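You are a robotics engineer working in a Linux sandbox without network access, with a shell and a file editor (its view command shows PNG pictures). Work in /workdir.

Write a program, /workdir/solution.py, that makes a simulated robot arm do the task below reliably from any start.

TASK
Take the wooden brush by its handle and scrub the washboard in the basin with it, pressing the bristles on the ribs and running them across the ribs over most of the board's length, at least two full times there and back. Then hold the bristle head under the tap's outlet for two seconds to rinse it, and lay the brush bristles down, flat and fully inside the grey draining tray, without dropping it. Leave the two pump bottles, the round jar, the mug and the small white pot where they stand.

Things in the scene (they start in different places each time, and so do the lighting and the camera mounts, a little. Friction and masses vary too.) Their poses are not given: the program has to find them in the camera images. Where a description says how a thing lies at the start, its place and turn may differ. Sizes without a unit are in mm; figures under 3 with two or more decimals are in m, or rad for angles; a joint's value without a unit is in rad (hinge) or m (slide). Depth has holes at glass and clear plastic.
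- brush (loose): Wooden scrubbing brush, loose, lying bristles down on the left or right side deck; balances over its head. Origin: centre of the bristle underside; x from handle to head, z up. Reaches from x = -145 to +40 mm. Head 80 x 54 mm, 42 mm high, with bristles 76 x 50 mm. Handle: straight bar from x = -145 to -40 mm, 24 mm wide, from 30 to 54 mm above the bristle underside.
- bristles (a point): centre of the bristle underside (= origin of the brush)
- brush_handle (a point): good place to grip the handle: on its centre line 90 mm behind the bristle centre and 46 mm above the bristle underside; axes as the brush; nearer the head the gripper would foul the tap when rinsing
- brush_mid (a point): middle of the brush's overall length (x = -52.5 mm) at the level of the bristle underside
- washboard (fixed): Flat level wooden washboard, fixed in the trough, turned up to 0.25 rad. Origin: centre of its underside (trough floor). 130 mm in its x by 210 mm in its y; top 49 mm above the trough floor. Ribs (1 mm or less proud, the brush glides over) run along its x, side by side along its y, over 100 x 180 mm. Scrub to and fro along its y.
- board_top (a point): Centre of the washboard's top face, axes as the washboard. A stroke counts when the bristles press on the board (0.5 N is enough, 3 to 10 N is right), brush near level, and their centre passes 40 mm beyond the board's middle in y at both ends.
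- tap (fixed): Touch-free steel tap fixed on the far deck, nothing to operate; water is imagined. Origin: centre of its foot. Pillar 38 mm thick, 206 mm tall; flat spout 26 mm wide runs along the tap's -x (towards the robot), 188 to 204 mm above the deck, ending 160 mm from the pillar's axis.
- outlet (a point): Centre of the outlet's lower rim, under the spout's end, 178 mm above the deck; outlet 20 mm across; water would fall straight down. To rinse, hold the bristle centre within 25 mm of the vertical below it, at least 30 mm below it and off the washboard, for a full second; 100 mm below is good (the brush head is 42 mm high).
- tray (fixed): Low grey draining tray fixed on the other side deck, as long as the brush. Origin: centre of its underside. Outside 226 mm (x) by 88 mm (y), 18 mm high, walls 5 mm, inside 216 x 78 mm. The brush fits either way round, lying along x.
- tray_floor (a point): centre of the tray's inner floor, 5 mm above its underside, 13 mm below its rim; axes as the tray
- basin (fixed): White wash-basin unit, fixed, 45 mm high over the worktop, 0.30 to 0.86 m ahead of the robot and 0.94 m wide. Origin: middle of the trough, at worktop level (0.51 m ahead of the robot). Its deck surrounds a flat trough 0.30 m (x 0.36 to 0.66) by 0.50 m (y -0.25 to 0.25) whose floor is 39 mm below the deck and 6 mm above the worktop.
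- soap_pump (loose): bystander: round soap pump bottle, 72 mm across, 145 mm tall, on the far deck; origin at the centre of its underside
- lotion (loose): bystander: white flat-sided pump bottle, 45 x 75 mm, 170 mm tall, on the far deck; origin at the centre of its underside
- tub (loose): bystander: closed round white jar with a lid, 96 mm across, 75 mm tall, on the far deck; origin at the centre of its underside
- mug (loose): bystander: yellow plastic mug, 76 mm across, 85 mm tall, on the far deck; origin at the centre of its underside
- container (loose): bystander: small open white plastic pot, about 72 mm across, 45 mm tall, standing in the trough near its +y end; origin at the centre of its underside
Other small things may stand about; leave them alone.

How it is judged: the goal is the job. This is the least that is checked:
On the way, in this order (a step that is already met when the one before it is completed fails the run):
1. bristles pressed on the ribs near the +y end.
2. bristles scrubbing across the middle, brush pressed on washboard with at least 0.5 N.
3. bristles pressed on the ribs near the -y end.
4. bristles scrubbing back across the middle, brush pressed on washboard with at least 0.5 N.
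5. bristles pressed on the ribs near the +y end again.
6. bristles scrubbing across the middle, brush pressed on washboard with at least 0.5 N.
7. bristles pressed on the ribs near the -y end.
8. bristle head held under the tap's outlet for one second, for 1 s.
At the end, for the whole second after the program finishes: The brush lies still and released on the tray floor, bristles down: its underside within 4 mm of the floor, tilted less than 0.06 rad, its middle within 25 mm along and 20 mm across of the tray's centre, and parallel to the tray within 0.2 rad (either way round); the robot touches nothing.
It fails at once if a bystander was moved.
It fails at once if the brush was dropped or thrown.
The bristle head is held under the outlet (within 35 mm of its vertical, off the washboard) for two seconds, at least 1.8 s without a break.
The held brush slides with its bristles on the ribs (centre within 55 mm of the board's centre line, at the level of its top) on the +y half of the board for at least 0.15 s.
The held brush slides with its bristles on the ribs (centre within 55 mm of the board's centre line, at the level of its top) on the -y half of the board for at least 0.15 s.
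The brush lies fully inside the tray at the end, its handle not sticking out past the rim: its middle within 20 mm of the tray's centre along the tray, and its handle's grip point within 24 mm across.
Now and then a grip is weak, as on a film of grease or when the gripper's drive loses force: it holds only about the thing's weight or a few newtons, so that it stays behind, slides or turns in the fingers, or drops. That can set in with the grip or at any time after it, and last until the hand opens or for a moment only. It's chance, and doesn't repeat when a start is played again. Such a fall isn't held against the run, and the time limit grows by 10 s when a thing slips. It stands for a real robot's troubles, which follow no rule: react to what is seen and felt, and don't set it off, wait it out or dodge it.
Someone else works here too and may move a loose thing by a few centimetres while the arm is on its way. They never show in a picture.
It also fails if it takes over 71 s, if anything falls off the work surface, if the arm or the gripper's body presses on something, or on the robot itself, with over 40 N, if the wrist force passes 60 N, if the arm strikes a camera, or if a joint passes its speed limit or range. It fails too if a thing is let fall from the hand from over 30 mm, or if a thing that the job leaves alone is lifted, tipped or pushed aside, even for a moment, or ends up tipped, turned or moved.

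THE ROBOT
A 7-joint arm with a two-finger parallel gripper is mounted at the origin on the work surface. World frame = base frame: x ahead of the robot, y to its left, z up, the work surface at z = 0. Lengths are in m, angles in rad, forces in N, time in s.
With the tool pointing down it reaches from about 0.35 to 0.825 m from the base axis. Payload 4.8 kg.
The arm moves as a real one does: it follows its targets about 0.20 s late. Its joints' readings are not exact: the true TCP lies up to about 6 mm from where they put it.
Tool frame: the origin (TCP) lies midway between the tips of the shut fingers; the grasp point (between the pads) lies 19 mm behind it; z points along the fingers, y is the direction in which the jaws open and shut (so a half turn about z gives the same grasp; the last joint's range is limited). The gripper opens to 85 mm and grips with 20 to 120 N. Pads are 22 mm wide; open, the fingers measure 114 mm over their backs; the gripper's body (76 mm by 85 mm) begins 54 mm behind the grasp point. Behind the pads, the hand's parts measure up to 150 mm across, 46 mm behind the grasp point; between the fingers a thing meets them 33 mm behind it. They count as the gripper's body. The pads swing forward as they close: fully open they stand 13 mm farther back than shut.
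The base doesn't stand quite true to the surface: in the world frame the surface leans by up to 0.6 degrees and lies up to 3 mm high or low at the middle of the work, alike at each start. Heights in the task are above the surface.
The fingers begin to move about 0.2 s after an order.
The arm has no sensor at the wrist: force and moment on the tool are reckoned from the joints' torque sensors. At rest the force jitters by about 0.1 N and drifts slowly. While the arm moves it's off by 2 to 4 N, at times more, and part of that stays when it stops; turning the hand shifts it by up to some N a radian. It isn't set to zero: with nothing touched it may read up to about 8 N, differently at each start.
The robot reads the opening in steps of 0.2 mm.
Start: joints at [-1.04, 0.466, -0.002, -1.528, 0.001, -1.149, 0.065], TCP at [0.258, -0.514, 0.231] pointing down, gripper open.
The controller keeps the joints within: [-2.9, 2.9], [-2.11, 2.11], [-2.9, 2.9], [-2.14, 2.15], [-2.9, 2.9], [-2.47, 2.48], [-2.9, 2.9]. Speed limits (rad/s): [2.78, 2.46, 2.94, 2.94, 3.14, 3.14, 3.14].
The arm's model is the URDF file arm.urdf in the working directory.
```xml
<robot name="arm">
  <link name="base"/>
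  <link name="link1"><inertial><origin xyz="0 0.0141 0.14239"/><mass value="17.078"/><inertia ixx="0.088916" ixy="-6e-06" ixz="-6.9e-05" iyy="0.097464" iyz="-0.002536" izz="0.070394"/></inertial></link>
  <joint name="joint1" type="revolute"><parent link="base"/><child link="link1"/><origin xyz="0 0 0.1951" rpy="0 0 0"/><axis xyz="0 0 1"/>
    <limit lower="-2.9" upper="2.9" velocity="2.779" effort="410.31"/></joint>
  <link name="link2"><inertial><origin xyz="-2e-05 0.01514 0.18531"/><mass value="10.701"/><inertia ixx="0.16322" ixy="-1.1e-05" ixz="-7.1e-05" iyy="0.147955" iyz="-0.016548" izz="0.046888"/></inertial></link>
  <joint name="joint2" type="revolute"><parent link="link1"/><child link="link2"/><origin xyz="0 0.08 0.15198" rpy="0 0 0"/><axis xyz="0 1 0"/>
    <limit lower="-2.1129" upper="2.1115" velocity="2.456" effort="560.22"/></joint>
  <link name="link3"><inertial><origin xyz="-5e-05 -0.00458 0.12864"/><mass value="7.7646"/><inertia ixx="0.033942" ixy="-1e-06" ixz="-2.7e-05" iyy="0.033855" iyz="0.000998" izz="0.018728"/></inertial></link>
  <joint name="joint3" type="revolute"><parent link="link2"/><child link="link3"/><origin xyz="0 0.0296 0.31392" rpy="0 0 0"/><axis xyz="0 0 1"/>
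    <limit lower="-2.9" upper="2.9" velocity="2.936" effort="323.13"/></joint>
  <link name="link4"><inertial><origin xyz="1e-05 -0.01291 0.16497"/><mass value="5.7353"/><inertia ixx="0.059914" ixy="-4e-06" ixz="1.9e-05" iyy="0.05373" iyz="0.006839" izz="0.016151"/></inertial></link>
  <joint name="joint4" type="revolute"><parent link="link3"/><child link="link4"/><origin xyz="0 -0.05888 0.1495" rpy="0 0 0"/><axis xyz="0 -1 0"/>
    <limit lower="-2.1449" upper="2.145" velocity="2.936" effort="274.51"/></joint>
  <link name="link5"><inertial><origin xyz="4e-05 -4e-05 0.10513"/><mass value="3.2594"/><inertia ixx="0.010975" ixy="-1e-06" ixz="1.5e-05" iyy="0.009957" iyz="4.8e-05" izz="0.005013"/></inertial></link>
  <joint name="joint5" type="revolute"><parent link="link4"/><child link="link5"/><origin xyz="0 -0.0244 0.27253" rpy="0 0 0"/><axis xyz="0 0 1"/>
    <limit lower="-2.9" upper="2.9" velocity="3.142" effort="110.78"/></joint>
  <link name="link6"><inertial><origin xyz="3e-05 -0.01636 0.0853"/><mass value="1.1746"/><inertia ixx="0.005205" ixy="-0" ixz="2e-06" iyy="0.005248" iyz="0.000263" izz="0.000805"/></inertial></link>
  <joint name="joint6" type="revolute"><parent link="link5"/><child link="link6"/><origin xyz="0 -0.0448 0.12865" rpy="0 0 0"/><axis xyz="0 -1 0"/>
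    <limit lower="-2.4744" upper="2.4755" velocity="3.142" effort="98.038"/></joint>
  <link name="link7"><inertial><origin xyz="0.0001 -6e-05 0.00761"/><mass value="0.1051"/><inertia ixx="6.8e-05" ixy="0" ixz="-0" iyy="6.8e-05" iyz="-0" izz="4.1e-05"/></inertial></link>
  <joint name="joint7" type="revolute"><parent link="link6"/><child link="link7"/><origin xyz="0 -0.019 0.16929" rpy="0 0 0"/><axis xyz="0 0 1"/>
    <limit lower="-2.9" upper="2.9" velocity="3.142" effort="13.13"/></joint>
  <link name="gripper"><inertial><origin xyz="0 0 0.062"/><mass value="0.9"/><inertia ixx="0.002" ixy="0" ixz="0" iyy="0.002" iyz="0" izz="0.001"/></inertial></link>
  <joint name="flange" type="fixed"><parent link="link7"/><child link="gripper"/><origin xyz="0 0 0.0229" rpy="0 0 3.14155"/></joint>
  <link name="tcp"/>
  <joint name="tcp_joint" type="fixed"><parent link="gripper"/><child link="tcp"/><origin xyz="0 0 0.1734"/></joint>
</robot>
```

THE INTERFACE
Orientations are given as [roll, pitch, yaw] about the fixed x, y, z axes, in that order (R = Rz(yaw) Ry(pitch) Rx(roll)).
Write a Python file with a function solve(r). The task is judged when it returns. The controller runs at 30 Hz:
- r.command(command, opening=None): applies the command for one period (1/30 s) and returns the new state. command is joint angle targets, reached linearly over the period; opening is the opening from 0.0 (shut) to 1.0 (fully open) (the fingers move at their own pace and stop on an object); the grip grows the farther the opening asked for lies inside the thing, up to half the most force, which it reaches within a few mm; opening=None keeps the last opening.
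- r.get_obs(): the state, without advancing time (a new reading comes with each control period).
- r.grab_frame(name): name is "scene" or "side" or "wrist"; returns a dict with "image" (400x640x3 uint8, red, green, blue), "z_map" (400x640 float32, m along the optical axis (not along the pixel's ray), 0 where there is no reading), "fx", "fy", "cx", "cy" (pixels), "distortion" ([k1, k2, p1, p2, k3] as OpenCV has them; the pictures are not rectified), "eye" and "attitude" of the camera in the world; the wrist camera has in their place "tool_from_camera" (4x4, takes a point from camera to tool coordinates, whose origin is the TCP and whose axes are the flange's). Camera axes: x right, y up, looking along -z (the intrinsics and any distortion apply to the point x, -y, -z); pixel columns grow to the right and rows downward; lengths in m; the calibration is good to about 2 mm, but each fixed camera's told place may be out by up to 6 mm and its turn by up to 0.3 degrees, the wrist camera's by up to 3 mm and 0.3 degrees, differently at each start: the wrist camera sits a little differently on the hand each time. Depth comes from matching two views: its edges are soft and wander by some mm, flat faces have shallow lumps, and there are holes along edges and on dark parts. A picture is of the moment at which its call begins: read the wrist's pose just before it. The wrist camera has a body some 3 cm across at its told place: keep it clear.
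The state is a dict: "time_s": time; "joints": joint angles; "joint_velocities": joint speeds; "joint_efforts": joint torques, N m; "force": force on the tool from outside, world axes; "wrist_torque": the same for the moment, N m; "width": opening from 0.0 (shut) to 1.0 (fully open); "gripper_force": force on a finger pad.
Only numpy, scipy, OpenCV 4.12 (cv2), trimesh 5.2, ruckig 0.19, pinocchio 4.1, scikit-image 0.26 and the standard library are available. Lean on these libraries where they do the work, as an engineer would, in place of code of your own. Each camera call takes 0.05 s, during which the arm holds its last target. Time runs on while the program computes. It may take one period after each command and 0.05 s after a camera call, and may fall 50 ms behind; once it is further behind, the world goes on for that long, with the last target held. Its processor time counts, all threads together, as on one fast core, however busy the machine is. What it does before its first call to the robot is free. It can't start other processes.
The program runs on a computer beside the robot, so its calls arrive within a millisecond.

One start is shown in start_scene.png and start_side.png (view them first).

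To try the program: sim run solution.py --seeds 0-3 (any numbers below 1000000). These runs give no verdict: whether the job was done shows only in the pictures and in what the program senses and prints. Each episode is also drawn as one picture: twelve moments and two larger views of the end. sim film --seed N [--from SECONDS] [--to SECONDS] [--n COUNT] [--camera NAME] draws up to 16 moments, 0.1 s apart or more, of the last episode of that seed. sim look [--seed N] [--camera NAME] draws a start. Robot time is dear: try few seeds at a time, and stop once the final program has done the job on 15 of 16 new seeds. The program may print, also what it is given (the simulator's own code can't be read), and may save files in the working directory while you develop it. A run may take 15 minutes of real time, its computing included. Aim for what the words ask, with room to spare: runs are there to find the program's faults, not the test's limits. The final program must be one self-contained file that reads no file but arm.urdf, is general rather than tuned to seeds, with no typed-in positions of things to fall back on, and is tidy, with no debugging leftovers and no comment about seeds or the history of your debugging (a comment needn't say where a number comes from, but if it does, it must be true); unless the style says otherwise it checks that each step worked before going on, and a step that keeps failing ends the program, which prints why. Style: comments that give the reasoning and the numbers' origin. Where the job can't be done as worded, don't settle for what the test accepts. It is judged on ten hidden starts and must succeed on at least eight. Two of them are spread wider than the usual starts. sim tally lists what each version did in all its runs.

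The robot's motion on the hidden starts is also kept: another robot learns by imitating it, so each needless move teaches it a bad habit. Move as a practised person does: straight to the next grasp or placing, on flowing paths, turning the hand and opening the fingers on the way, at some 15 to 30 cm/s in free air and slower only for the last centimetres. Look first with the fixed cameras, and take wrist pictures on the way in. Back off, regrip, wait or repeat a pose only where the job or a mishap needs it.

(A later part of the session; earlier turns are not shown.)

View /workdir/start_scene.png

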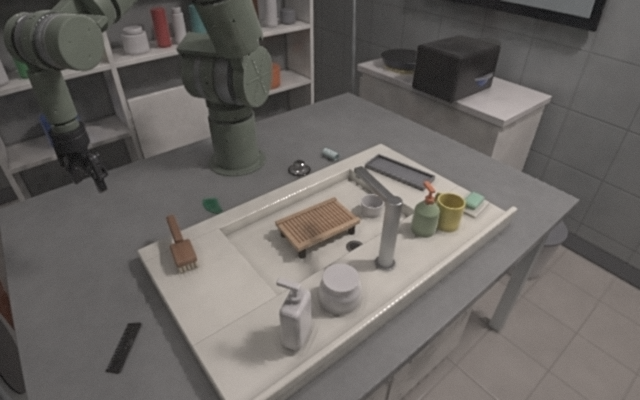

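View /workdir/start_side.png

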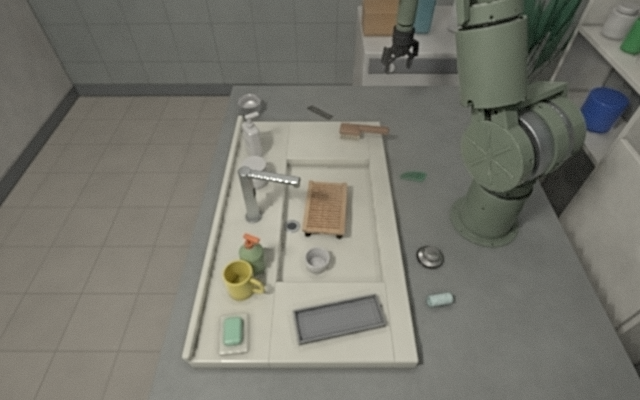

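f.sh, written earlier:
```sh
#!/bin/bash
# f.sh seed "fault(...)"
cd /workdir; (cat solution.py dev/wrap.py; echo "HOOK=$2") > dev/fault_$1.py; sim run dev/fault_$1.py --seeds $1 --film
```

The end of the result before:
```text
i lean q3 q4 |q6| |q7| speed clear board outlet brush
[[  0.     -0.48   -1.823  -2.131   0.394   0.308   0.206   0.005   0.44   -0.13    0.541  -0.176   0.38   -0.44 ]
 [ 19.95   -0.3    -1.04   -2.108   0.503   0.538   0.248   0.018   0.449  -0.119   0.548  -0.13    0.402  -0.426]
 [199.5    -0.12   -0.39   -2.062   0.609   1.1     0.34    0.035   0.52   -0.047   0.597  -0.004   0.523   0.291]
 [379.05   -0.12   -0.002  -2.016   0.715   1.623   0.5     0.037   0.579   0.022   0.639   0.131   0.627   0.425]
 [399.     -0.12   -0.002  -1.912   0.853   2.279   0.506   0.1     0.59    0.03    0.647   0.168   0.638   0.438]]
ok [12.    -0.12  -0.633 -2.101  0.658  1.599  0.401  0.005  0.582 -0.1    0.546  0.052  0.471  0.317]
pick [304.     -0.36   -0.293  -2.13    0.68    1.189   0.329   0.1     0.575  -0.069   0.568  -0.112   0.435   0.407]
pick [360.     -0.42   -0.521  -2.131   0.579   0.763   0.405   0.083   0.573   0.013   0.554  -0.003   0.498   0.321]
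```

```bash
cd /workdir; PYTHONPATH=dev python - <<'E'
from ed import Ed
with Ed() as e:
    e.rep('''        change = np.r_[hand[:3, 3], rpy_of(hand), min(old[6], swivel)] - old
        for u in (0.5, 0.75, 1.0):
            change[6] = min(change[6], (swivel_needed(old + u * change) - old[6]) / u)
''','''        change = np.r_[hand[:3, 3], rpy_of(hand), min(old[6], swivel, swivel_needed(hand))] - old
''')
    e.rep("def swivel_needed(place)","def swivel_needed(hand)")
    e.rep("apply(pose(place[:3], place[3:6]), [0, 0, 0.347])","apply(hand, [0, 0, 0.347])")
    e.rep("2.5 * (place[4] + 0.2)","2.5 * (rpy_of(hand)[1] + 0.2)")
    e.rep('''        hands = [self.hand_for(self.on_board(y, 0.0)) for y in (STROKE_END, 0.0, -STROKE_END)]
        swivel = min(swivel_needed(np.r_[hand[:3, 3], rpy_of(hand)]) for hand in hands)
''','''        swivel = min(swivel_needed(self.hand_for(self.on_board(y, 0.0)))
                     for y in (STROKE_END, 0.0, -STROKE_END))
''')
    e.between("    def joints_for","    def step(",'''    def joints_for(self, place):
        """Newton steps on six joints from the last target; joint 3 is the path's elbow swivel."""
        goal = pin.SE3(pose(place[:3], place[3:6]) @ HAND_TO_TOOL)
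        joints, limits = self.target.copy(), self.model.upperPositionLimit

        def solve_with(fixed, angle):
            joints[fixed], free = angle, np.arange(7) != fixed
            for _ in range(10):
                error = pin.log6(self.tool_at(joints).actInv(goal)).vector
                if np.linalg.norm(error) < 1e-5:
                    break
                J = pin.computeFrameJacobian(self.model, self.data, joints, self.tcp)[:, free]
                joints[free] += np.linalg.solve(J.T @ J + 1e-5 * np.eye(6), J.T @ error)
            return np.linalg.norm(error)

        miss = solve_with(2, place[6])
        if joints[3] < 0.03 - limits[3]:        # the elbow is nearly folded: swivel further instead
            miss = solve_with(3, 0.03 - limits[3])
        if miss > 1e-3 or np.any(abs(joints) > limits - 0.01):
            raise Failure("the path leaves the arm's reach")
        return joints

''')
    e.rep("for share in (0.3, 0.5, 0.7)","for share in (0.15, 0.35, 0.5, 0.65, 0.85)")
    e.rep("(-0.12, -0.08, -0.05, -0.025, 0.04, 0.08, 0.12)","(-0.12, -0.08, -0.05, -0.025, 0.05, 0.1)")
E
sed -i 's/swivel_needed(np.r_\[e\[:3,3\],rpy_of(e)\])/swivel_needed(e)/' dev/t9.py; OMP_NUM_THREADS=1 python dev/t9.py
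```

```text
i lean q3 q4 |q6| |q7| speed clear board outlet brush
[[  0.     -0.48   -1.293  -2.122   0.276   0.308   0.206   0.005   0.44   -0.13    0.541  -0.176   0.38   -0.44 ]
 [ 19.95   -0.3    -0.979  -2.112   0.463   0.548   0.247   0.018   0.449  -0.119   0.548  -0.13    0.402  -0.426]
 [199.5    -0.12   -0.324  -2.068   0.602   1.102   0.346   0.035   0.52   -0.047   0.597  -0.004   0.523   0.291]
 [379.05   -0.12   -0.002  -2.018   0.705   1.608   0.5     0.037   0.579   0.022   0.639   0.131   0.627   0.425]
 [399.     -0.12   -0.002  -1.912   0.853   2.279   0.555   0.038   0.59    0.03    0.647   0.168   0.638   0.438]]
ok [12.    -0.12  -0.181 -2.112  0.513  1.31   0.419  0.005  0.582 -0.1    0.546  0.052  0.471  0.317]
```

```bash
cd /workdir; sed -e 's/^with Pool.*/one(12);sys.exit()/' -e 's/^    cl=.1-\(.*\)/    cl=.1-\1;c=np.array([.1-j.crowding(H,b[None],[(j.spout[0],.1)]) for b in HAND_BALLS]);k=np.unravel_index(c.argmin(),c.shape);print(k,len(H),H[k[1]-12:k[1]+12:3,:3,3],tap[:3,3],rpy_of(tap),rpy_of(j.board))/' dev/t9.py > dev/t10.py; python dev/t10.py
```

```text
(np.int64(1), np.int64(275)) 370 [[ 0.507 -0.018  0.116]
 [ 0.506 -0.018  0.122]
 [ 0.505 -0.018  0.133]
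 [ 0.503 -0.018  0.147]
 [ 0.499 -0.016  0.161]
 [ 0.492 -0.01   0.169]
 [ 0.486  0.003  0.174]
 [ 0.476  0.019  0.174]] [0.69  0.011 0.045] [ 0.     0.    -0.275] [ 0.     0.    -0.173]
```

```bash
cd /workdir; dev/f.sh 5 "fault('rinse',1.5,1.5,True)" & dev/f.sh 7 "fault('measure_board',2.8,2,True)" & dev/f.sh 9 "fault('scrub',0.7,0,False,.7)" &  dev/f.sh 10 "fault('lay',0.5,4,True)" & wait
```

```text
seed 10: stopped at 19.14 s: the force at the wrist passed 60 N (19.14 s, 0.22 s of it while the program computed)
  peaks (forces smoothed over 0.04 s; joint_speed as a share of its limit): {'wrist_N': 64.97, 'joint_speed': 0.25}
  printed:
    17.9 FAULT
    19.1 s: the hand bumped into something
    ^
                                        self.opening)
                                        ^^^^^^^^^^^^^
      File "/workdir/dev/fault_10.py", line 1121, in command
        o=s.r.command(q,opening);s.true=o;s.tg.append(o['gripper_force']);o=s.fake(o);s.log.append((np.array(q),opening,o));return o
    Over: ended
    
    fixed brush [0.4947 0.4054 0.0512] 0.14 tray [ 0.586 -0.318  0.051] 0.19 board [ 0.522  -0.008   0.0586] outlet [0.5837 0.0818]
    brush [0.4986 0.403  0.0467] [ 0.    -0.     0.074] lean -0.12
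    board z 0.0542
    6.2:-0.127 7.3:-0.126 14.3:-0.103 15.3:-0.101 15.6:-0.103 16.0:-0.102 16.3:-0.098 16.7:-0.102 17.0:-0.101 17.4:-0.102 18.1:-0.102 18.7:-0.109
    /workdir/data/run_16036677.pkl
    felt while stroking: pct [5.  5.5 7.6 9.  9.7] in 3-10: 1.00 strokes 3.9
seed 10 drawn, picture: /workdir/pics/film_25_10.png
1 run
seed 7: ran (29.28 s, 0.22 s of it while the program computed)
  peaks (forces smoothed over 0.04 s; joint_speed as a share of its limit): {'wrist_N': 21.44, 'joint_speed': 0.3}
  printed:
    7.5 FAULT
    10.3 s: the brush gives way instead of pressing
    11.1 s: the brush slipped in the fingers
    DONE 27.9
    fixed brush [ 0.4168 -0.331   0.0463] -0.37 tray [0.456  0.332  0.0561] 0.16 board [ 0.5    -0.008   0.0588] outlet [0.5767 0.0253]
    brush [ 0.428  -0.3331  0.0459] [ 0.      0.     -0.2797] lean -0.12
    board z 0.0567
    release: brush in tray frame [-0.0834 -0.37   -0.0023]
    brush [ 0.4924 -0.0499  0.0572] [ 0.      0.     -0.1133] lean -0.12
    board z 0.0570
    release: brush in tray frame [ 0.001  -0.0017  0.0016]
    tray [0.4607 0.3309 0.0529] 0.17  final [ 0.0017 -0.0042 -0.    ] [ 0.     -0.      0.0007] True
    3.3:-0.130 4.0:-0.130 4.6:-0.131 9.2:-0.056 10.5:0.000 11.1:-0.158 11.4:-0.071 14.2:-0.124 14.6:-0.124 20.7:-0.068 21.7:-0.068 22.1:-0.069 22.4:-0.067 22.8:-0.070 23.1:-0.070 23.5:-0.069 23.8:-0.069 24.8:-0.073 25.8:-0.067
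    /workdir/data/run_16051631.pkl
    felt while stroking: pct [-0.3  0.7  4.2  9.9 12.9] in 3-10: 0.69 strokes 7.2
seed 7 drawn, picture: /workdir/pics/film_26_7.png
1 run
seed 9: stopped at 22.78 s: the force at the wrist passed 60 N (22.78 s, 0.21 s of it while the program computed)
  peaks (forces smoothed over 0.04 s; joint_speed as a share of its limit): {'wrist_N': 70.9, 'joint_speed': 0.5}; upsets: ['brush was moved 22 mm at 1.8 s']
  printed:
    4.0 FAULT
    4.2 s: the grip gave way
    8.0 s: the brush is not where it was
    11.1 s: the brush is not where it was
    14.2 s: the brush is not where it was
    17.3 s: the brush is not where it was
    22.8 s: the hand bumped into something
    ^^
                                        self.opening)
                                        ^^^^^^^^^^^^^
      File "/workdir/dev/fault_9.py", line 1121, in command
        o=s.r.command(q,opening);s.true=o;s.tg.append(o['gripper_force']);o=s.fake(o);s.log.append((np.array(q),opening,o));return o
    Over: ended
    
    fixed brush [ 0.4674 -0.2955  0.0405] 0.30 tray [0.556  0.318  0.0508] 0.05 board [ 0.532  -0.072   0.0526] outlet [ 0.6261 -0.0042]
    brush [ 0.4621 -0.311   0.0456] [ 0.     -0.      0.2856] lean -0.12
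    release: brush in tray frame [-0.1825 -0.5623 -0.001 ]
    3.8:-0.119 4.4:-0.119
    /workdir/data/run_16056516.pkl
seed 9 drawn, picture: /workdir/pics/film_24_9.png
1 run
seed 5: ran (35.72 s, 0.2 s of it while the program computed)
  peaks (forces smoothed over 0.04 s; joint_speed as a share of its limit): {'wrist_N': 9.11, 'joint_speed': 0.47}
  printed:
    14.3 FAULT
    15.4 s: the brush slipped in the fingers
    20.7 s: the brush could only be taken askew
    DONE 34.4
    fixed brush [0.4109 0.3237 0.0446] 0.23 tray [ 0.578  -0.314   0.0468] 0.22 board [ 0.474  -0.014   0.0532] outlet [0.5609 0.0839]
    brush [0.4117 0.3294 0.0475] [ 0.     -0.      0.2314] lean -0.12
    board z 0.0566
    release: brush in tray frame [-0.0099  0.386   0.1019]
    brush [0.6119 0.0907 0.0122] [-0.014   0.1465  0.2149] lean -0.12
    release: brush in tray frame [-0.0906  0.3828  0.0163]
    brush [0.4594 0.0457 0.0565] [ 0.     -0.      0.1872] lean -0.12
    release: brush in tray frame [0.0015 0.0003 0.0047]
    tray [ 0.5832 -0.318   0.0466] 0.23  final [0.0027 0.0018 0.0002] [ 0.     -0.      0.0352] True
    5.4:-0.123 6.4:-0.122 13.3:-0.087 14.4:-0.089 14.7:-0.085 15.1:-0.089 15.4:-0.519 15.7:-0.885 20.9:-0.627 27.0:-0.126 28.1:-0.127 28.4:-0.128 28.8:-0.126 29.1:-0.122 29.4:-0.123 29.8:-0.127 30.1:-0.124 31.4:-0.126 32.4:-0.127
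    /workdir/data/run_16058126.pkl
    felt while stroking: pct [ 1.3  2.1  7.8  9.7 10.9] in 3-10: 0.88 strokes 3.9
seed 5 drawn, picture: /workdir/pics/film_27_5.png
1 run
```

```bash
cd /workdir; python dev/t5.py data/run_16056516.pkl 4 30 >/dev/null; cp pics/w.png pics/w9.png; sim film --seed 10 --from 18.4 --to 19.14 --n 8 --camera wrist; python - <<'E'
import pickle,numpy as np,pinocchio as pin
np.set_printoptions(precision=3,suppress=True)
m=pin.buildModelFromUrdf('arm.urdf');d=m.createData();f=m.getFrameId('tcp')
for fn,a,b in(('16036677',18.5,30),('16056516',22.2,30)):
  log,fr,M=pickle.load(open('data/run_%s.pkl'%fn,'rb'))
  for q,op,o in log:
    pin.framesForwardKinematics(m,d,o['joints'])
    if a<o['time_s']<b:print('%.2f op %.1f w %.1f g %.1f'%(o['time_s'],op*85,o['width']*85,o['gripper_force']),d.oMf[f].translation,o['force'])
E
```

View /workdir/pics/w9.png

View /workdir/pics/film_25_10.png

```text
picture: /workdir/pics/part_2_10.png
18.52 op 23.7 w 23.7 g 60.0 [ 0.524 -0.106  0.151] [ 0.947  0.444 -0.934]
18.55 op 23.7 w 23.7 g 60.0 [ 0.525 -0.115  0.151] [-0.122  1.232 -2.065]
18.58 op 23.7 w 23.7 g 60.0 [ 0.527 -0.124  0.15 ] [ 0.336  2.409 -0.921]
18.62 op 23.7 w 23.7 g 60.0 [ 0.528 -0.134  0.15 ] [1.13  2.184 0.141]
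18.65 op 23.8 w 23.7 g 60.0 [ 0.529 -0.143  0.149] [ 0.573  1.591 -0.32 ]
18.68 op 23.8 w 23.7 g 60.0 [ 0.53  -0.152  0.148] [ 0.505  0.475 -0.215]
18.72 op 23.8 w 23.7 g 60.0 [ 0.531 -0.162  0.148] [ 0.308  0.527 -1.607]
18.80 op 23.8 w 23.7 g 60.0 [ 0.534 -0.185  0.147] [ 0.875 -0.042 -0.476]
18.83 op 23.8 w 23.7 g 60.0 [ 0.536 -0.193  0.146] [1.044 2.193 0.995]
18.87 op 23.8 w 23.7 g 60.0 [ 0.537 -0.201  0.145] [ 0.982  1.524 -0.027]
18.90 op 23.8 w 23.7 g 60.0 [ 0.538 -0.208  0.145] [-1.071  2.837  0.036]
18.93 op 23.8 w 23.7 g 60.0 [ 0.538 -0.215  0.144] [ 0.729  2.148 -1.527]
18.97 op 23.8 w 23.7 g 60.0 [ 0.539 -0.222  0.144] [ 0.917  2.708 -0.744]
19.00 op 23.8 w 23.7 g 60.0 [ 0.54  -0.229  0.143] [2.305 2.125 0.163]
19.03 op 23.9 w 23.9 g 60.0 [ 0.541 -0.237  0.143] [-4.898 16.063  3.027]
19.07 op 23.9 w 24.1 g 60.0 [ 0.541 -0.243  0.143] [-6.587 37.564 11.506]
19.10 op 23.9 w 24.2 g 60.0 [ 0.541 -0.25   0.142] [-6.119 51.953 15.167]
19.13 op 23.9 w 24.4 g 60.0 [ 0.542 -0.255  0.141] [-14.77   75.305  40.341]
22.21 op 52.0 w 52.0 g 0.0 [ 0.426 -0.183  0.109] [-3.878 -2.293  1.054]
22.24 op 52.0 w 52.0 g 0.0 [ 0.427 -0.183  0.108] [-4.264 -2.651  0.01 ]
22.32 op 52.0 w 52.0 g 0.0 [ 0.428 -0.183  0.104] [-3.148 -2.5   -1.264]
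22.36 op 52.0 w 52.0 g 0.0 [ 0.428 -0.183  0.102] [-2.878 -2.163 -1.997]
22.39 op 52.0 w 52.0 g 0.0 [ 0.428 -0.183  0.1  ] [-2.701 -0.463 -1.259]
22.43 op 52.0 w 52.0 g 0.0 [ 0.428 -0.184  0.098] [-2.926 -1.177 -0.793]
22.46 op 52.0 w 52.0 g 0.0 [ 0.428 -0.183  0.095] [-2.311 -1.596 -0.169]
22.49 op 52.0 w 52.0 g 0.0 [ 0.428 -0.183  0.092] [-1.831 -1.794  0.266]
22.52 op 52.0 w 52.0 g 0.0 [ 0.429 -0.183  0.089] [-2.553 -2.605  0.805]
22.56 op 52.0 w 52.0 g 0.0 [ 0.429 -0.183  0.086] [-2.087 -3.995  0.665]
22.59 op 52.0 w 52.0 g 0.0 [ 0.43  -0.183  0.082] [-2.359 -2.791 -0.192]
22.62 op 52.0 w 52.0 g 0.0 [ 0.43  -0.182  0.077] [-3.555 -3.787  1.379]
22.66 op 52.0 w 52.0 g 0.0 [ 0.43  -0.181  0.073] [-1.67  -2.564  0.781]
22.69 op 52.0 w 52.0 g 0.0 [ 0.43  -0.18   0.068] [-3.177 -2.533 -0.234]
22.73 op 52.0 w 52.0 g 0.0 [ 0.43  -0.18   0.063] [-5.077 -2.108 -0.537]
22.76 op 52.0 w 52.0 g 28.5 [ 0.43  -0.181  0.058] [ 0.02  -2.428 55.056]
```

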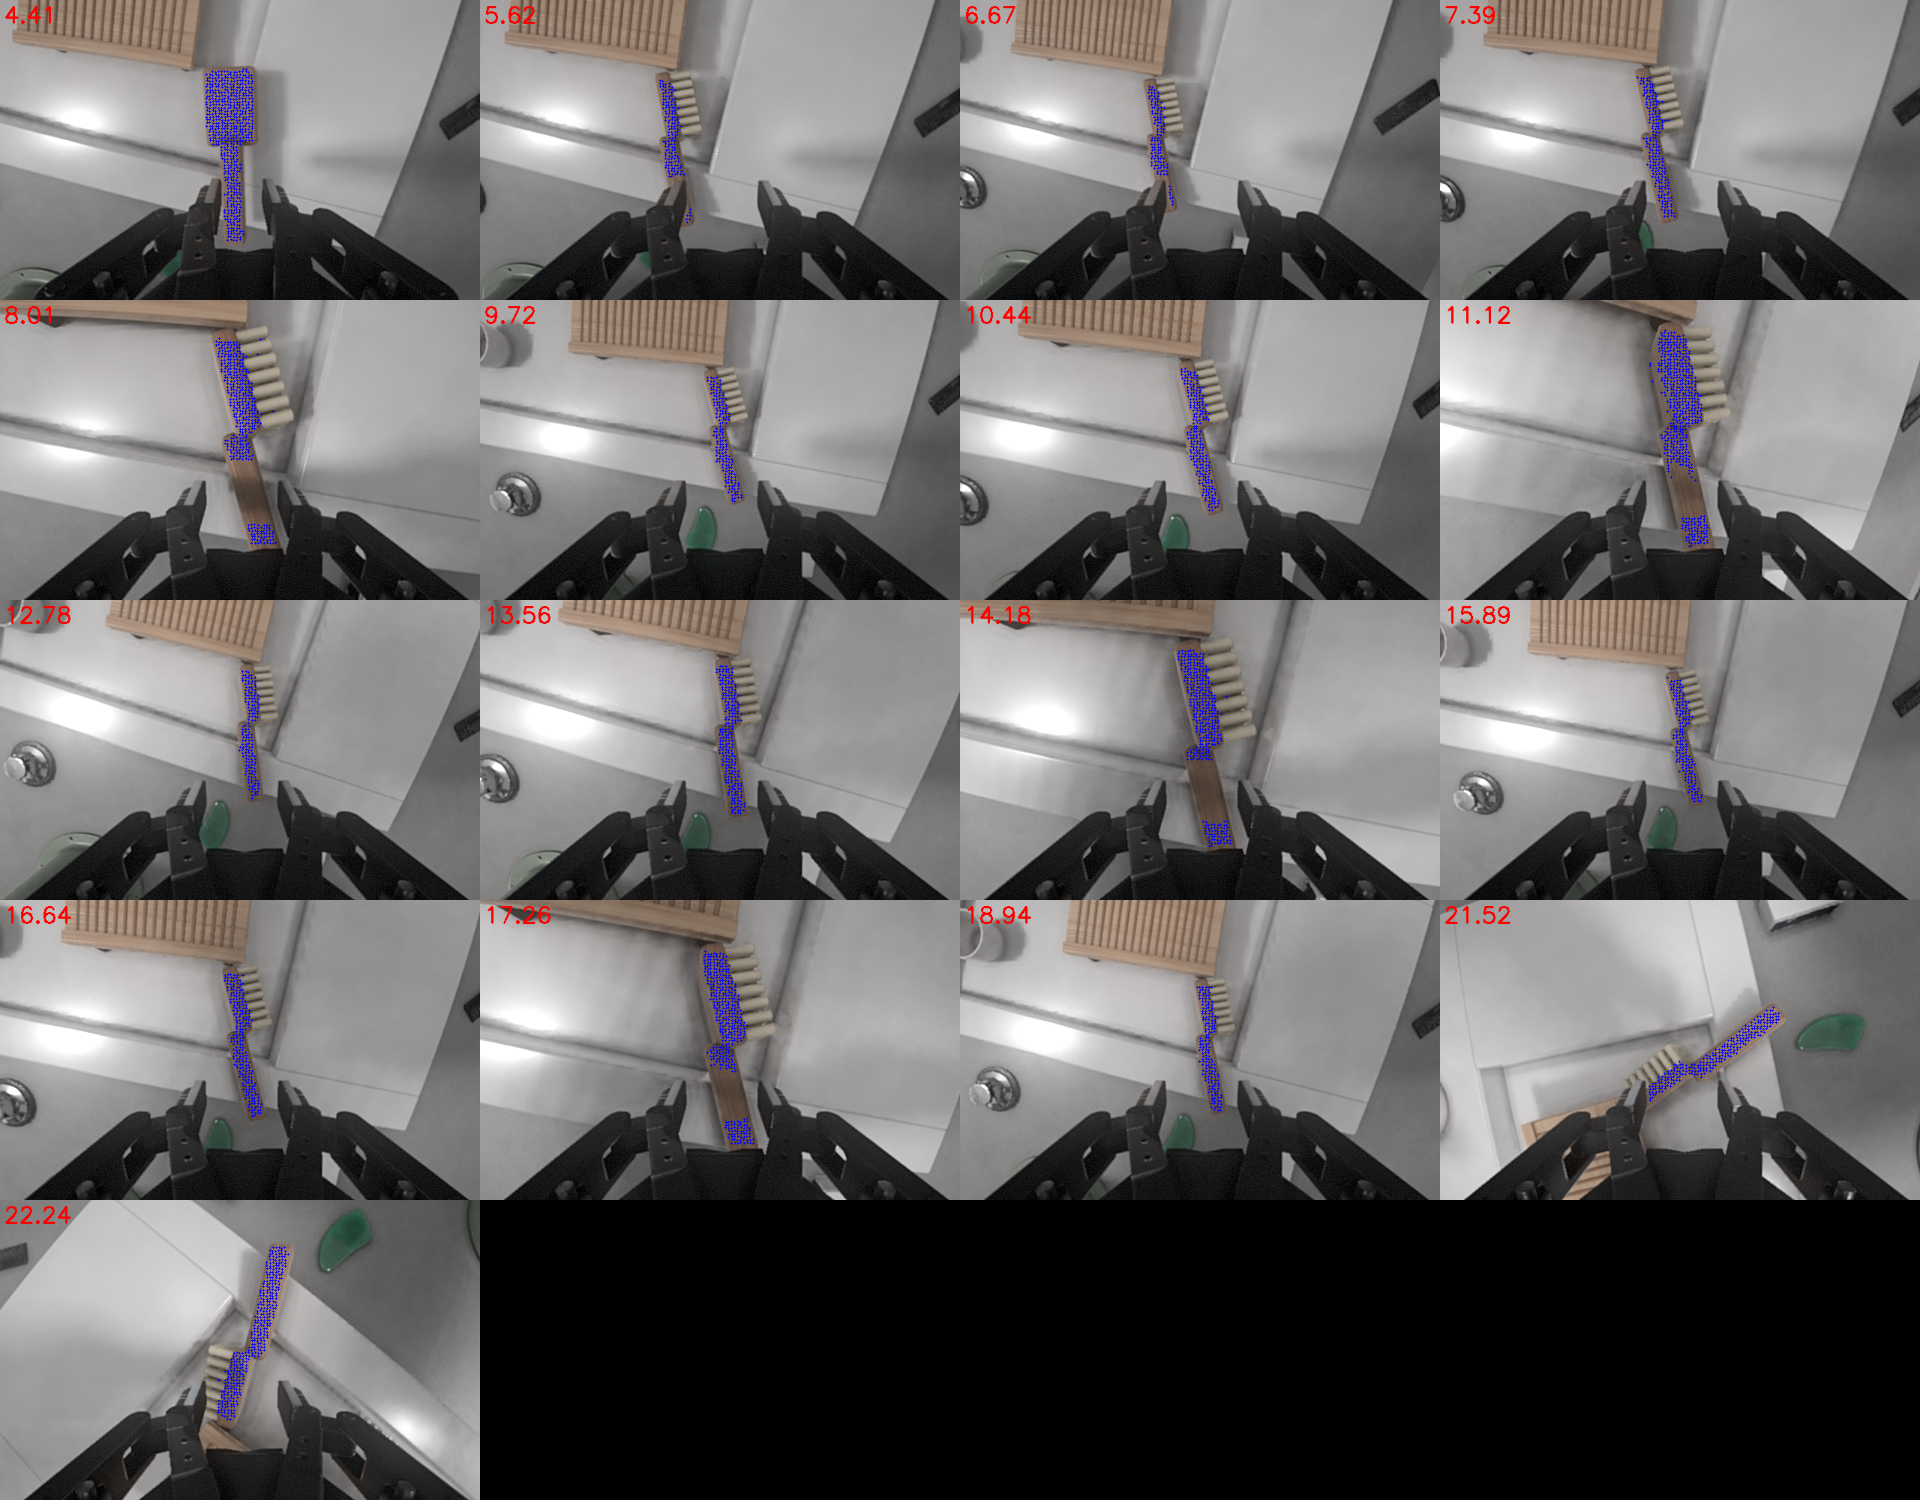

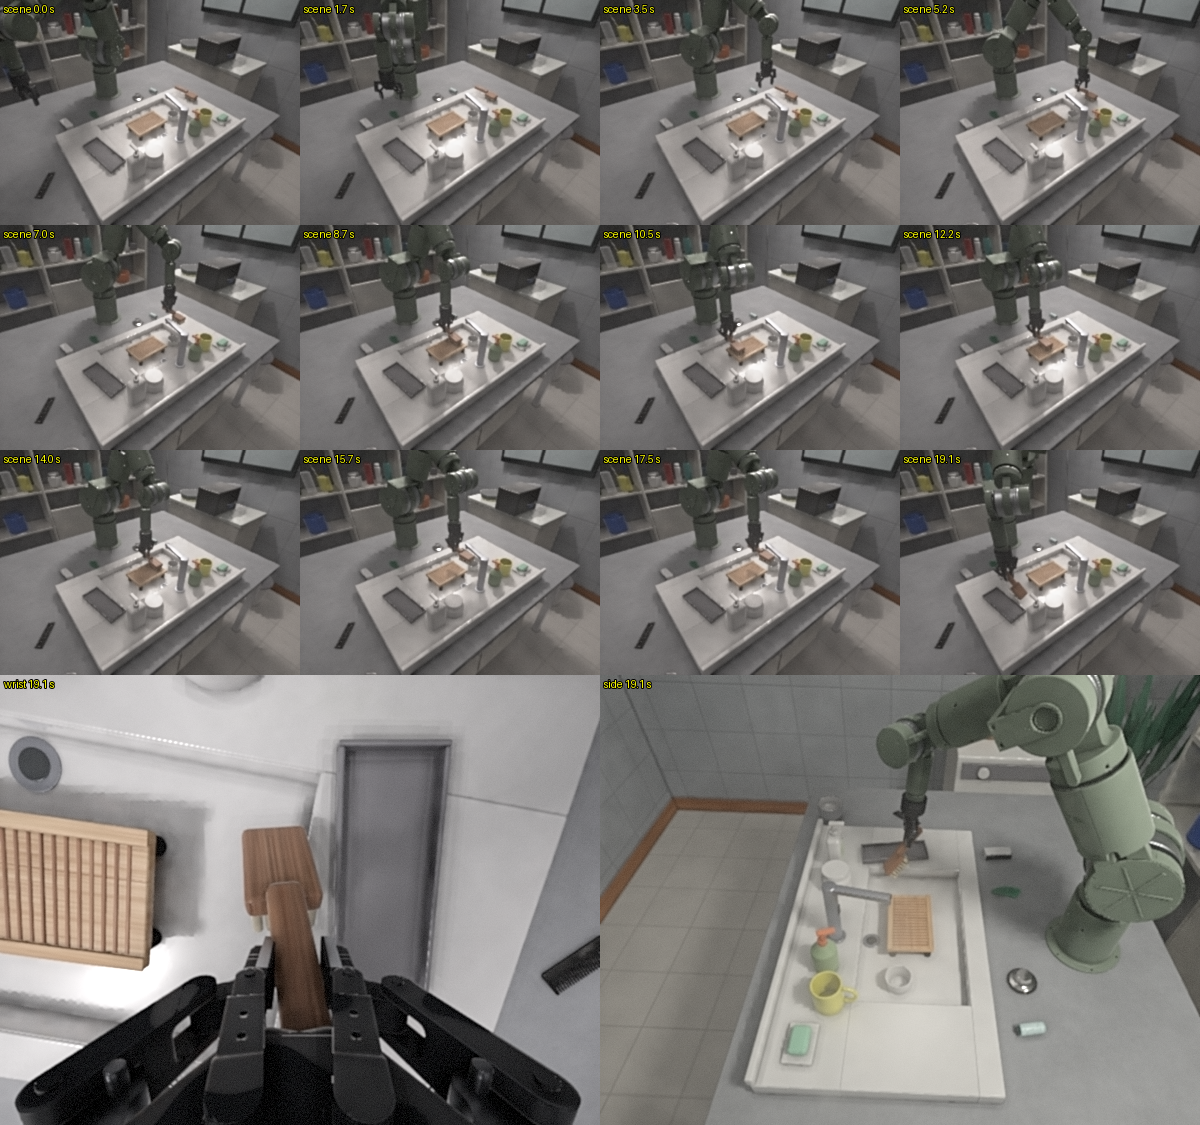

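```bash
cd /workdir; PYTHONPATH=dev python - <<'E'
from ed import Ed
with Ed() as e:
    e.between("CARRY_H =","RINSE_TIME",'''# The bristles' height for carrying and rinsing, 78 mm under the outlet. A brush that turns in the
# fingers until its tail meets the palm hangs 76 mm lower, and then still clears the tray's rim.
CARRY_H = 0.10
''')
    e.rep("self.take_to(self.on_board(STROKE_END, 0.055), swivel)","self.take_to(self.on_board(STROKE_END, CARRY_H - BOARD_TOP_H), swivel)")
    e.rep("self.take_to(raised(self.in_tray(), 0.06))","self.take_to(self.at_carry_height(self.in_tray()))")
    e.rep("arm.path.add(self.hand_for(raised(self.in_tray(), 0.06)), NEAR_SPEED, at_once=True)","arm.path.add(self.hand_for(self.at_carry_height(self.in_tray())), NEAR_SPEED, at_once=True)")
    e.rep("-TOE_DOWN - 0.06 <","-TOE_DOWN - 0.035 <")
    e.rep('''        if abs(roll) > 0.7:
            raise Failure("the brush has fallen over and cannot be taken bristles down")''','''        if abs(roll) > 0.7 or abs(yaw) > 1.7:
            raise Failure("the brush has fallen over or turned round, and cannot be taken")''')
    e.between("        seen = False\n","        if self.home is None",'''        for until in (1.3, 0.65, 0.1):
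            if arm.path.remaining < until:
                continue
            arm.run(until)
            brush = self.brush_in_wrist_view(arm.look(), self.brush, 0.07)
            if brush is not None:
                self.brush = brush
                hand = self.grasp_pose()
                if np.linalg.norm(hand[:3, 3] - arm.path.goal[:3]) > 0.003 or until > 0.1:
                    arm.path.add(hand, NEAR_SPEED, ramp=0.25, at_once=True)
            elif until < 1:                     # at the first look it may not yet be in view
                raise Mishap("no upright brush is seen under the hand")
''')
    e.rep('''        mishap = None
        for _ in range(MAX_MISHAPS + 1):
''','''        mishaps = []
        while True:
''')
    e.rep('''            except Mishap as error:
                mishap = error
                print(f"{self.arm.state['time_s']:.1f} s: {mishap}")
        raise Failure(f"too many mishaps, the last: {mishap}")
''','''            except Mishap as mishap:
                mishaps.append(str(mishap))
                print(f"{self.arm.state['time_s']:.1f} s: {mishap}")
                if len(mishaps) > MAX_MISHAPS or mishaps[-3:] == [str(mishap)] * 3:
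                    raise Failure(f"{mishap}, and trying again does not help") from mishap
''')
E
dev/f.sh 10 "fault('lay',0.5,4,True)" & cat solution.py dev/wrap.py > dev/run.py; sim run dev/run.py --seeds 20-25 | grep -v "^seed.*drawn" ; wait
```

```text
seed 10: stopped at 18.92 s: the force at the wrist passed 60 N (18.92 s, 0.16 s of it while the program computed)
  peaks (forces smoothed over 0.04 s; joint_speed as a share of its limit): {'wrist_N': 61.52, 'joint_speed': 0.25}
  printed:
    17.6 FAULT
    18.9 s: the hand bumped into something
    ^
                                        self.opening)
                                        ^^^^^^^^^^^^^
      File "/workdir/dev/fault_10.py", line 1122, in command
        o=s.r.command(q,opening);s.true=o;s.tg.append(o['gripper_force']);o=s.fake(o);s.log.append((np.array(q),opening,o));return o
    Over: ended
    
    fixed brush [0.4947 0.4054 0.0512] 0.14 tray [ 0.586 -0.318  0.051] 0.19 board [ 0.522  -0.008   0.0586] outlet [0.5837 0.0818]
    brush [0.4974 0.4034 0.0466] [ 0.     -0.      0.1259] lean -0.12
    board z 0.0543
    5.7:-0.126 6.9:-0.127 13.9:-0.104 15.0:-0.104 15.3:-0.105 15.7:-0.101 16.0:-0.100 16.4:-0.103 16.7:-0.103 17.1:-0.102 17.7:-0.098 18.4:-0.114
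    /workdir/data/run_16140407.pkl
    felt while stroking: pct [ 3.9  4.4  7.6  9.4 10.3] in 3-10: 0.97 strokes 3.9
seed 10 drawn, picture: /workdir/pics/film_28_10.png
1 run
seed 20: ran (21.72 s, 0.2 s of it while the program computed)
  peaks (forces smoothed over 0.04 s; joint_speed as a share of its limit): {'wrist_N': 7.02, 'joint_speed': 0.32}; upsets: ['brush was moved 26 mm at 1.4 s']
  printed:
    DONE 20.4
    fixed brush [ 0.637  -0.3166  0.0431] 0.12 tray [0.542  0.376  0.0515] 0.25 board [ 0.512 -0.086  0.055] outlet [ 0.5715 -0.1628]
    brush [ 0.6219 -0.3053  0.0452] [ 0.     -0.      0.0987] lean -0.12
    board z 0.0579
    release: brush in tray frame [-0.0002  0.0014  0.0002]
    tray [0.5398 0.3806 0.0541] 0.25  final [-0.0001 -0.0026 -0.0004] [ 0.     -0.      0.0025] True
    3.6:-0.127 4.7:-0.130 11.9:-0.092 13.1:-0.092 13.5:-0.091 13.8:-0.090 14.2:-0.090 14.5:-0.090 14.9:-0.090 15.2:-0.088 16.1:-0.092 17.1:-0.091 18.2:-0.088
    /workdir/data/run_16145500.pkl
    felt while stroking: pct [4.  5.1 6.5 7.6 8.4] in 3-10: 1.00 strokes 3.9
seed 21: ran (24.27 s, 0.23 s of it while the program computed)
  peaks (forces smoothed over 0.04 s; joint_speed as a share of its limit): {'wrist_N': 8.11, 'joint_speed': 0.38}
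  printed:
    DONE 22.9
    fixed brush [0.5367 0.3591 0.05  ] -0.40 tray [ 0.592  -0.378   0.0493] -0.19 board [0.518  0.034  0.0574] outlet [0.5793 0.2009]
    brush [0.5473 0.363  0.0485] [ 0.      0.     -0.3201] lean -0.12
    board z 0.0586
    release: brush in tray frame [-0.0007  0.0019 -0.0008]
    tray [ 0.6039 -0.3839  0.0497] -0.18  final [ 0.0048  0.0044 -0.0005] [ 0.     -0.      0.0058] True
    6.1:-0.133 7.2:-0.130 14.3:-0.092 15.5:-0.091 15.8:-0.089 16.2:-0.091 16.5:-0.092 16.9:-0.092 17.2:-0.092 17.6:-0.090 18.5:-0.092 19.5:-0.092 20.6:-0.094
    /workdir/data/run_16148812.pkl
    felt while stroking: pct [1.3 2.3 6.6 7.8 8.5] in 3-10: 0.91 strokes 3.9
seed 22: ran (21.62 s, 0.18 s of it while the program computed)
  peaks (forces smoothed over 0.04 s; joint_speed as a share of its limit): {'wrist_N': 7.74, 'joint_speed': 0.28}
  printed:
    DONE 20.3
    fixed brush [ 0.517  -0.3891  0.0424] 0.17 tray [0.512  0.354  0.0522] 0.17 board [ 0.536  -0.036   0.0545] outlet [ 0.6025 -0.054 ]
    brush [ 0.5348 -0.3959  0.0425] [ 0.     -0.      0.1626] lean -0.12
    board z 0.0557
    release: brush in tray frame [-0.0008  0.0004  0.0005]
    tray [0.5187 0.3554 0.0511] 0.17  final [ 0.0027 -0.0002 -0.0003] [ 0.      0.     -0.0011] True
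    3.6:-0.124 4.4:-0.123 5.2:-0.121 12.4:-0.085 13.4:-0.085 13.8:-0.087 14.1:-0.085 14.5:-0.084 14.8:-0.085 15.2:-0.083 15.5:-0.083 16.2:-0.086 16.9:-0.085 18.1:-0.085
    /workdir/data/run_16146364.pkl
    felt while stroking: pct [ 4.6  5.4  7.3  9.4 10.5] in 3-10: 0.99 strokes 3.9
seed 23: ran (22.6 s, 0.23 s of it while the program computed)
  peaks (forces smoothed over 0.04 s; joint_speed as a share of its limit): {'wrist_N': 6.95, 'joint_speed': 0.3}; upsets: ['brush was moved 27 mm at 2.9 s']
  printed:
    DONE 21.2
    fixed brush [0.561  0.2931 0.0436] -0.41 tray [ 0.556  -0.332   0.0454] -0.14 board [ 0.48   -0.082   0.0521] outlet [ 0.5546 -0.058 ]
    brush [0.5847 0.3179 0.0496] [ 0.     0.    -0.385] lean -0.12
    board z 0.0595
    release: brush in tray frame [-0.0001  0.0001 -0.001 ]
    tray [ 0.5614 -0.336   0.0521] -0.13  final [ 0.0049  0.0022 -0.0005] [ 0.      0.     -0.0106] True
    5.5:-0.131 6.8:-0.131 13.8:-0.090 14.9:-0.090 15.2:-0.092 15.6:-0.091 15.9:-0.088 16.3:-0.090 16.6:-0.089 17.0:-0.092 17.9:-0.089 19.0:-0.089
    /workdir/data/run_16146206.pkl
    felt while stroking: pct [3.  4.1 6.2 7.6 8.6] in 3-10: 0.99 strokes 3.9
seed 24: ran (20.67 s, 0.18 s of it while the program computed)
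  peaks (forces smoothed over 0.04 s; joint_speed as a share of its limit): {'wrist_N': 8.06, 'joint_speed': 0.26}; upsets: ['brush was moved 35 mm at 1.5 s']
  printed:
    DONE 19.3
    fixed brush [ 0.6387 -0.3089  0.0412] -0.04 tray [0.506  0.34   0.0506] -0.20 board [0.542  0.016  0.0542] outlet [0.5885 0.1237]
    brush [ 0.6191 -0.3258  0.0437] [ 0.      0.     -0.0808] lean -0.12
    board z 0.0575
    release: brush in tray frame [ 0.0005 -0.0017 -0.0003]
    tray [0.5089 0.3449 0.0524] -0.20  final [ 0.0032 -0.0031 -0.0004] [ 0.     -0.      0.0024] True
    3.7:-0.121 4.3:-0.122 5.0:-0.122 12.2:-0.104 13.2:-0.103 13.6:-0.103 13.9:-0.108 14.2:-0.106 14.6:-0.106 14.9:-0.102 15.3:-0.105 15.9:-0.103 17.1:-0.106
    /workdir/data/run_16169038.pkl
    felt while stroking: pct [4.6 5.  7.3 8.6 9.3] in 3-10: 1.00 strokes 3.9
seed 25: ran (23.16 s, 0.21 s of it while the program computed)
  peaks (forces smoothed over 0.04 s; joint_speed as a share of its limit): {'wrist_N': 9.36, 'joint_speed': 0.28}
  printed:
    DONE 21.8
    fixed brush [0.4803 0.4136 0.0485] -0.17 tray [ 0.428  -0.312   0.0505] 0.14 board [ 0.506 -0.096  0.056] outlet [ 0.6065 -0.152 ]
    brush [0.4802 0.4169 0.049 ] [ 0.      0.     -0.1467] lean -0.12
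    board z 0.0574
    release: brush in tray frame [ 0.0015 -0.0001  0.0004]
    tray [ 0.4328 -0.324   0.0513] 0.15  final [ 0.0065  0.0014 -0.0005] [ 0.     0.    -0.014] True
    5.9:-0.126 6.7:-0.127 7.5:-0.126 14.6:-0.089 15.8:-0.088 16.1:-0.091 16.5:-0.089 16.8:-0.088 17.2:-0.089 17.5:-0.090 17.9:-0.086 18.5:-0.089 19.6:-0.088
    /workdir/data/run_16172749.pkl
    felt while stroking: pct [2.1 3.9 7.2 8.7 9.8] in 3-10: 0.97 strokes 3.9
6 run
```

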